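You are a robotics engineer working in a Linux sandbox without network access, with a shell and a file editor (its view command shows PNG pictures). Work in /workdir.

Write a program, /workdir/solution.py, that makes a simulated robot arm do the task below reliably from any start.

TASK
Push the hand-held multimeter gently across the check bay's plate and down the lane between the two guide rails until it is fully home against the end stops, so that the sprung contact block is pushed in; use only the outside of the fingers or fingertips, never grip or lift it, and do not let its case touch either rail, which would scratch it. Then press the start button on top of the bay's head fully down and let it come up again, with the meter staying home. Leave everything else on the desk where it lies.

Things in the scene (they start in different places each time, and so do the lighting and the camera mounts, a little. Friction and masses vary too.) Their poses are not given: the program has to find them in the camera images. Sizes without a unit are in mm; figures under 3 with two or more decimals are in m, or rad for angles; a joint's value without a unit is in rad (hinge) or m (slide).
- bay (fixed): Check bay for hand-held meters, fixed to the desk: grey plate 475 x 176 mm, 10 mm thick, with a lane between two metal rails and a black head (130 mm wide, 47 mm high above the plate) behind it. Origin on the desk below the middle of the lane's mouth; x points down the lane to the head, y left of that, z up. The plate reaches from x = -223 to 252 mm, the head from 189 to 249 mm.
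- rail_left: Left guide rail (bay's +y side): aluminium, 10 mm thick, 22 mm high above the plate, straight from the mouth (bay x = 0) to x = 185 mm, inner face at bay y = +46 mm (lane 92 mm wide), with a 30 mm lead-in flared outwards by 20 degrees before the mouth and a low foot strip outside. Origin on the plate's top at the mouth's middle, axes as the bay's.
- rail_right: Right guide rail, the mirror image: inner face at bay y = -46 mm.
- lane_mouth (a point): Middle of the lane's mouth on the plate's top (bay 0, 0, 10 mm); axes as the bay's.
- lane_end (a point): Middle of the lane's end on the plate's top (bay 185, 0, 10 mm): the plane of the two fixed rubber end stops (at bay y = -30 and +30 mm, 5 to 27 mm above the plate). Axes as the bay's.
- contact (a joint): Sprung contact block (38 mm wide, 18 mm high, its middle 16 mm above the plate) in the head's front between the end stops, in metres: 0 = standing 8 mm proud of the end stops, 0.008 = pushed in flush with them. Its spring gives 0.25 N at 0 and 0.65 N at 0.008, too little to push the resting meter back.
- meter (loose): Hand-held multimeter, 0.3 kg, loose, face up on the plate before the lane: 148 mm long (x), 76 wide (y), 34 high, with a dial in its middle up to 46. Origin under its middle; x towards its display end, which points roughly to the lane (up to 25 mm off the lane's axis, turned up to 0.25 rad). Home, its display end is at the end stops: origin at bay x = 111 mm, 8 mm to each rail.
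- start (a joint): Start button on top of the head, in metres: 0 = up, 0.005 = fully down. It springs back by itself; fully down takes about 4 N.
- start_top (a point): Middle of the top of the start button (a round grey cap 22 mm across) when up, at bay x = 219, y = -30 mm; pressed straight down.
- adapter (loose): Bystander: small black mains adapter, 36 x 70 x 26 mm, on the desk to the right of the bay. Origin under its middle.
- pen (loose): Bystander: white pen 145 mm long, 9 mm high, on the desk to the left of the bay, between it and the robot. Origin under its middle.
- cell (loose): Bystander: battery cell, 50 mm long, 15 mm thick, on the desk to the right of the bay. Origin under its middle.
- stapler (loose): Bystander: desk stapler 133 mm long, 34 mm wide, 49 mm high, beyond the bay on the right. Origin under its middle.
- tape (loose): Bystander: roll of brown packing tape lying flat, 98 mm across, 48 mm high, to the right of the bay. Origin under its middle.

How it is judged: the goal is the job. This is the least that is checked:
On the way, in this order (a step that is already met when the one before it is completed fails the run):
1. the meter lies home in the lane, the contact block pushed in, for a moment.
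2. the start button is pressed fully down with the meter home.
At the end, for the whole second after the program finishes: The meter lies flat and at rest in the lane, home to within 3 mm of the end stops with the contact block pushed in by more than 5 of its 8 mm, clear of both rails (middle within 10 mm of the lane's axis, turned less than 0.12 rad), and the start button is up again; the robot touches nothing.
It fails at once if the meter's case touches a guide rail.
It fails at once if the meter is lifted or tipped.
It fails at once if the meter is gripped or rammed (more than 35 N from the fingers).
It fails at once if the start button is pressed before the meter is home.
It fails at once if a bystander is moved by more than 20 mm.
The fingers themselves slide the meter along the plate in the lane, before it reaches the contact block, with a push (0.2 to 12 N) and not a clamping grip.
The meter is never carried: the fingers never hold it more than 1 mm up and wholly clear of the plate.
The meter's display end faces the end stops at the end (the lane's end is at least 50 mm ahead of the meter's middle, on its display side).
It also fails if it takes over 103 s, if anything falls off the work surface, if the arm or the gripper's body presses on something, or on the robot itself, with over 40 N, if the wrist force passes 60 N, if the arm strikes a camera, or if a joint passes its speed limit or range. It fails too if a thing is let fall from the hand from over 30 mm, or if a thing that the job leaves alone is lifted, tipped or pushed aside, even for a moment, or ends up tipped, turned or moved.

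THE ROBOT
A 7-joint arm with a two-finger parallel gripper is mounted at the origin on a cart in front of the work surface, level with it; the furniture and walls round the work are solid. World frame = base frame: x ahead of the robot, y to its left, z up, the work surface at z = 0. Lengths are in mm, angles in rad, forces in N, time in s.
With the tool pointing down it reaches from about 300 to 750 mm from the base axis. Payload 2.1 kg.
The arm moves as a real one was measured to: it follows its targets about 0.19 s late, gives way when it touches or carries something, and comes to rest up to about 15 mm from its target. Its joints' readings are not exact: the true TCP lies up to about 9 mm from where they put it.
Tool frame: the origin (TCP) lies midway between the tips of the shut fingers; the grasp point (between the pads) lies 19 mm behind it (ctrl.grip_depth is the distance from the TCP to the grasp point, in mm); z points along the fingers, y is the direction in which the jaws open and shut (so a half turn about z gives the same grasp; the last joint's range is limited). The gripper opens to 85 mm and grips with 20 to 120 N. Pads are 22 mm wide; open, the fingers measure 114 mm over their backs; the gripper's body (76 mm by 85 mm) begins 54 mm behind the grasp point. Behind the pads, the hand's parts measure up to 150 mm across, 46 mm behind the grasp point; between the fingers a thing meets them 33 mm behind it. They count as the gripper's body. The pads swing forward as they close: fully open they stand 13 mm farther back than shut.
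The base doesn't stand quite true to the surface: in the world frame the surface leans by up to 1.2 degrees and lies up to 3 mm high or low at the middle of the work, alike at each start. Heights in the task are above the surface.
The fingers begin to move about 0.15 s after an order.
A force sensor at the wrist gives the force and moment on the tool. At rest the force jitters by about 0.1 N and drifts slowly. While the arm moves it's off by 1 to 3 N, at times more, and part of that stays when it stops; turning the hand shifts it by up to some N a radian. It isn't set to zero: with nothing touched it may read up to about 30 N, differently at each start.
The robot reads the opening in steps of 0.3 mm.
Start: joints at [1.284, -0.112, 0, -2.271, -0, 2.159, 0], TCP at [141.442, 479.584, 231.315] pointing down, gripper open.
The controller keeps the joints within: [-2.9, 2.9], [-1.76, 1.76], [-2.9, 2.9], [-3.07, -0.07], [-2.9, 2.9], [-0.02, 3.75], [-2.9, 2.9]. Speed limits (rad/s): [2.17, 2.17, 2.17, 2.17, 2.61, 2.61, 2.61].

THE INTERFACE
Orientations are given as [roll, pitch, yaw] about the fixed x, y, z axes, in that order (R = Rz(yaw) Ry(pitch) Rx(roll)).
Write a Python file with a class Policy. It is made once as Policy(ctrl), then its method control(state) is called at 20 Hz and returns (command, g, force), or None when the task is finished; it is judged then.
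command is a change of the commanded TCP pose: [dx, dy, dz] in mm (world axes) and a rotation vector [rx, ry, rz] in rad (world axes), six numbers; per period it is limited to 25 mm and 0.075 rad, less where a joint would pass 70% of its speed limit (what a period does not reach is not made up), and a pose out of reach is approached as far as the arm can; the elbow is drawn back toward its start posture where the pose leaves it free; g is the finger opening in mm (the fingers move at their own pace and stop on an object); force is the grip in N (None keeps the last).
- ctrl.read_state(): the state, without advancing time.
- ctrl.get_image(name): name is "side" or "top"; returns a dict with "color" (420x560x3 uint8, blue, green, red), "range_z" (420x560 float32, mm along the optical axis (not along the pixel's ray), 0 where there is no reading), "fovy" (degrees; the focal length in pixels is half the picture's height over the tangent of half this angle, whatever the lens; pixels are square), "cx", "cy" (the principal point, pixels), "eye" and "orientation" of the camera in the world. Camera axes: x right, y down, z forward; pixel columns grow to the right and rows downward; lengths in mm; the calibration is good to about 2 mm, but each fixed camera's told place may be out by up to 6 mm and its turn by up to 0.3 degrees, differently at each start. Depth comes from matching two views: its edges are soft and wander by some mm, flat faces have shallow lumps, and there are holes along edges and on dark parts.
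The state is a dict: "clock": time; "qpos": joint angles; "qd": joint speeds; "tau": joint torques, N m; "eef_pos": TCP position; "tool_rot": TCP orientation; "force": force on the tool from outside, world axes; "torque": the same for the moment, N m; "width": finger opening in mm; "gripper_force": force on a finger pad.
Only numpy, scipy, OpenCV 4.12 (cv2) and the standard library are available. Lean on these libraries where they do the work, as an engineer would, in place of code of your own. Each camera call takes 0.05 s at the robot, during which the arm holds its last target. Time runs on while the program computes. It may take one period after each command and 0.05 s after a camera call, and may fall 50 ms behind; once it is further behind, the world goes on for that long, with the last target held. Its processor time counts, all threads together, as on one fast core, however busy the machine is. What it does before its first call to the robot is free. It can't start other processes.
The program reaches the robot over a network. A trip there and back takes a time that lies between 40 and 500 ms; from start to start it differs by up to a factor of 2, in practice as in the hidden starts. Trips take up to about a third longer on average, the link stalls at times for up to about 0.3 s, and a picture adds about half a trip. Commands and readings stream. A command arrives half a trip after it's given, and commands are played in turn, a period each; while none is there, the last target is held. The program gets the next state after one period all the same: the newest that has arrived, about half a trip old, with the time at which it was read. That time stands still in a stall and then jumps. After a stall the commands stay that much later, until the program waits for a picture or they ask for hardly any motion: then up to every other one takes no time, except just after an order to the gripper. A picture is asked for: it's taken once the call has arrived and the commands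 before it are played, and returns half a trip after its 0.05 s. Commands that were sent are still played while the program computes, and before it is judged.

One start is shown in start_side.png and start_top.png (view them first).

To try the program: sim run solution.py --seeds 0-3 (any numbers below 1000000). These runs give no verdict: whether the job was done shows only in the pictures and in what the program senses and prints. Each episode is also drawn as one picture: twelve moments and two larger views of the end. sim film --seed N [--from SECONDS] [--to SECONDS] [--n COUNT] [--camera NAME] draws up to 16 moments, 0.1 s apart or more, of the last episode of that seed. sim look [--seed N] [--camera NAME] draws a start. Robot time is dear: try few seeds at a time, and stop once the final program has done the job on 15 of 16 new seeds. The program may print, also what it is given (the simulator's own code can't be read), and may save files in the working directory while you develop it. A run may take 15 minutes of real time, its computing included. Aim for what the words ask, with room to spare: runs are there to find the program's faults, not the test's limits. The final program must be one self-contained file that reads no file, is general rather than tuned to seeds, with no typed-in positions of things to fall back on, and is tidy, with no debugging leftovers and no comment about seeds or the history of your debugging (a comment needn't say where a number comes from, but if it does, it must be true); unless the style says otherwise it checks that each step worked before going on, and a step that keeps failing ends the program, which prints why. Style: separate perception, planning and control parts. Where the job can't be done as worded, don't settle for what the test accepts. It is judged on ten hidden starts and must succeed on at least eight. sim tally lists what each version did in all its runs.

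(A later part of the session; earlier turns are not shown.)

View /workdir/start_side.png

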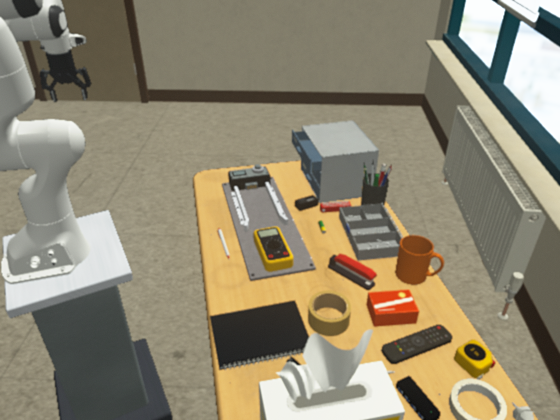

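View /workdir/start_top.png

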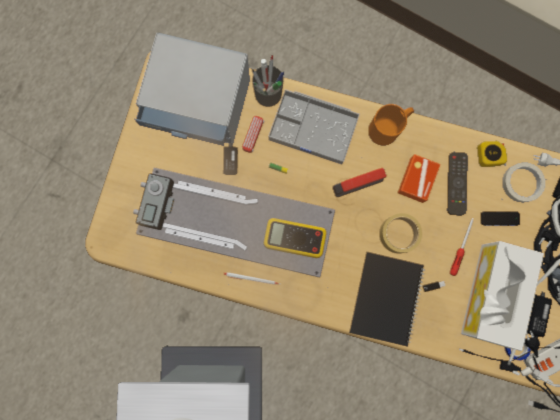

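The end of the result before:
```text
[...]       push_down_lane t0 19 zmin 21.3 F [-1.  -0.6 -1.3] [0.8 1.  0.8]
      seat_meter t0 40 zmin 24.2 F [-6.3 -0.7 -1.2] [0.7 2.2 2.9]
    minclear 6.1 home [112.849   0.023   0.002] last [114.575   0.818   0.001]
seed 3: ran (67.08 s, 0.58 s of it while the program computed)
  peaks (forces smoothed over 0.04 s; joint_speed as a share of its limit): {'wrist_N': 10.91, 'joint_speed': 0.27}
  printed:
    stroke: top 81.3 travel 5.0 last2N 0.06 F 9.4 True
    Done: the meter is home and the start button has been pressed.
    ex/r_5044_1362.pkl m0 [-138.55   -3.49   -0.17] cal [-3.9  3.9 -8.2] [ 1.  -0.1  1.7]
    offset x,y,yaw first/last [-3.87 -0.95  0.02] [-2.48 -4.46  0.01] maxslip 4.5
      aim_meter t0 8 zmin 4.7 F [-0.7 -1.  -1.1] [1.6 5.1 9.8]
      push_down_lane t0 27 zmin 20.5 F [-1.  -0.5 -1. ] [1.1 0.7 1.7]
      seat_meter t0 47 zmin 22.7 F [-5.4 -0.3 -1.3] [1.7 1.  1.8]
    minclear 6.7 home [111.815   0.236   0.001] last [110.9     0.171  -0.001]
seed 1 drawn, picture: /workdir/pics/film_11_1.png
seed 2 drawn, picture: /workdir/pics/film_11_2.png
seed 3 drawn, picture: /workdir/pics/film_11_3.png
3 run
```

```bash
cd /workdir; python3 an.py ex/r_5187_1245.pkl | grep top | head -12; python3 an.py ex/r_5225_664.pkl
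```

View /workdir/a.png

View /workdir/b.png

View /workdir/pics/film_11_1.png

```text
14.1 reach_rear top [-128.061   11.398   -0.223] hand [-14.47   0.8    3.84  -0.01   0.01] goal None clr inf
19.2 reach_rear top [-126.466   10.851   -0.23 ] hand [-0.15  0.31  0.41  0.01 -0.  ] goal None clr inf
20.2 push_down_lane top [-119.275    9.862   -0.202] hand [-1.4  -0.57  3.17  0.04 -0.02] goal [-118.97     7.548   -0.167] clr inf
21.1 push_down_lane top [-113.686    7.668   -0.139] hand [-0.61 -1.21  2.08  0.02 -0.01] goal [-111.689    6.772   -0.139] clr inf
22.2 push_down_lane top [-105.011    4.492   -0.069] hand [-0.88 -1.44  0.2   0.01  0.  ] goal [-105.92     5.063   -0.076] clr 19.1
23.2 push_down_lane top [-95.96    1.75   -0.019] hand [-0.56 -1.48 -0.16  0.01  0.  ] goal [-97.107   2.345  -0.029] clr 15.4
24.2 push_down_lane top [-86.362  -0.229  -0.002] hand [-0.92 -1.55 -0.17  0.01  0.  ] goal [-87.974   0.495  -0.005] clr 12.1
25.5 push_down_lane top [-71.367  -0.565   0.011] hand [-0.56 -1.39  0.09  0.01  0.01] goal [-72.362  -0.045  -0.001] clr 7.8
26.7 push_down_lane top [-56.411   0.743   0.016] hand [-0.56 -1.54 -3.36  0.    0.  ] goal [-57.369  -0.198   0.003] clr 6.1
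28.0 push_down_lane top [-39.592   0.378  -0.002] hand [-0.83 -2.02 -1.18  0.02 -0.  ] goal [-42.404   0.101   0.004] clr 7.7
29.3 push_down_lane top [-23.797   0.176  -0.003] hand [-0.41 -2.12 -0.21  0.02  0.  ] goal [-25.592   0.104  -0.   ] clr 7.9
30.6 push_down_lane top [-7.611 -0.293  0.001] hand [-0.53 -1.76  0.06  0.01 -0.  ] goal [-9.798  0.058 -0.001] clr 7.7
14.9 aim_meter side [-134.68    -3.977   -0.038] hand [-133.47  -53.78   11.23   -1.57   -0.  ] goal None clr inf
15.8 aim_meter side [-135.878   -0.224   -0.015] hand [-133.76  -48.75   11.21   -1.57   -0.  ] goal None clr inf
16.7 aim_meter side [-136.004    0.139   -0.015] hand [-133.34  -59.21   17.65   -1.56   -0.02] goal None clr inf
22.4 reach_rear top [-135.318    0.489   -0.014] hand [-16.23   0.17   4.72   0.     0.  ] goal None clr inf
26.0 reach_rear top [-134.859    0.419   -0.015] hand [ 0.5  -0.04  0.12  0.   -0.  ] goal None clr inf
26.8 reach_rear top [-130.761   -0.048   -0.025] hand [ 0.89 -0.07  0.01  0.01 -0.  ] goal None clr inf
27.9 push_down_lane top [-116.663   -0.041   -0.019] hand [ 0.59 -0.31 -0.06  0.02  0.  ] goal [-116.756    0.121   -0.006] clr inf
29.0 push_down_lane top [-102.424    0.834   -0.008] hand [ 0.6  -0.33 -0.07  0.01 -0.  ] goal [-102.661    0.09    -0.005] clr 18.0
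30.1 push_down_lane top [-88.67   1.97   0.  ] hand [ 0.46 -0.54 -0.1   0.01 -0.01] goal [-88.427   0.249  -0.002] clr 11.4
31.3 push_down_lane top [-73.924   1.437  -0.   ] hand [ 0.6  -0.77 -0.2   0.01 -0.  ] goal [-74.67    0.492   0.   ] clr 6.6
32.4 push_down_lane top [-58.474  -0.023  -0.003] hand [ 0.47 -0.91 -0.25  0.01 -0.  ] goal [-59.924   0.361  -0.   ] clr 7.7
33.6 push_down_lane top [-43.166  -0.166  -0.004] hand [ 0.51 -1.07 -0.3   0.02 -0.  ] goal [-44.474   0.011  -0.001] clr 7.5
34.8 push_down_lane top [-27.762   0.029  -0.002] hand [ 0.49 -1.18 -0.27  0.01 -0.  ] goal [-29.166  -0.021  -0.001] clr 7.9
35.9 push_down_lane top [-12.472   0.166  -0.001] hand [ 0.52 -1.35  0.03  0.01 -0.  ] goal [-13.762   0.017  -0.   ] clr 7.8
37.1 push_down_lane top [ 2.694  0.095 -0.001] hand [ 0.51 -1.51  0.07  0.01 -0.  ] goal [ 1.527  0.047 -0.   ] clr 7.9
38.3 push_down_lane top [17.84   0.095 -0.001] hand [ 0.54 -1.67  0.05  0.01 -0.  ] goal [16.693  0.028 -0.   ] clr 7.9
39.4 push_down_lane top [33.008  0.111  0.   ] hand [ 0.52 -1.81  0.07  0.01 -0.  ] goal [31.84   0.028 -0.   ] clr 7.9
40.7 push_down_lane top [47.647  0.263 -0.   ] hand [ 0.74 -1.95  0.01  0.01 -0.  ] goal [47.008  0.028  0.   ] clr 7.7
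41.9 push_down_lane top [63.297  0.113 -0.   ] hand [ 0.64 -2.15  0.02  0.01 -0.  ] goal [61.647  0.066 -0.   ] clr 7.9
43.0 push_down_lane top [78.348  0.163 -0.   ] hand [ 0.68 -2.32  0.03  0.01 -0.  ] goal [77.297  0.029 -0.   ] clr 7.8
44.2 push_down_lane top [93.537  0.171  0.001] hand [ 0.66 -2.39 -0.02  0.01 -0.  ] goal [92.348  0.041 -0.   ] clr 7.8
50.1 seat_meter top [112.807   0.256   0.   ] hand [-10.85  -1.93  -0.8   -0.01  -0.01] goal [111.   0.   0.] clr 7.7
53.5 press_button side [115.204  -0.36   -0.001] hand [220.61 -24.01 106.01  -1.6    0.03] goal None clr 7.6
64.1 press_button side [115.369  -0.365  -0.001] hand [219.08 -30.6  100.94  -1.57  -0.  ] goal None clr 7.6
[[ 59.4 218.9 -29.7  83.6  73.    0.1   0.9   0.3]
 [ 59.6 219.  -29.8  81.7  71.    0.1   0.6   0.3]
 [ 59.8 218.9 -29.8  81.1  69.   -0.1   1.2   1.2]
 [ 60.  219.  -29.8  80.3  67.   -0.3   1.1   1.6]
 [ 60.2 218.9 -29.8  79.1  65.   -0.4   1.9   2.2]
 [ 60.4 219.  -29.8  78.1  63.   -0.5   1.8   3. ]
 [ 60.6 219.  -29.8  77.   61.   -0.8   2.3   3.5]
 [ 60.8 219.  -29.8  76.4  59.   -0.9   3.    5.6]
 [ 61.  219.  -29.8  76.4  57.   -0.9   3.    6.4]
 [ 61.2 219.  -29.8  76.3  55.5  -1.2   3.6   7.8]
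 [ 61.4 219.  -29.8  76.2  55.5  -1.6   4.1   9.2]
 [ 61.6 219.  -29.8  76.3  55.5  -1.5   4.1   9.4]
 [ 61.8 219.  -29.8  76.2  57.1  -1.5   4.3   9.6]
 [ 62.  219.  -29.8  76.3  62.8  -1.6   4.2   9.7]
 [ 62.2 219.  -29.8  76.3  70.2  -1.5   4.1   9. ]
 [ 62.4 219.  -29.8  76.5  76.5  -1.3   3.7   5.3]
 [ 62.6 219.1 -30.   76.9  79.2  -1.4   3.7   3.6]
 [ 62.8 219.6 -31.1  79.7  84.2  -1.1   2.3   1.8]
 [ 63.  219.8 -31.7  81.1  94.   -0.6   1.7   1. ]]
gripforce 2.9500098014250398
```

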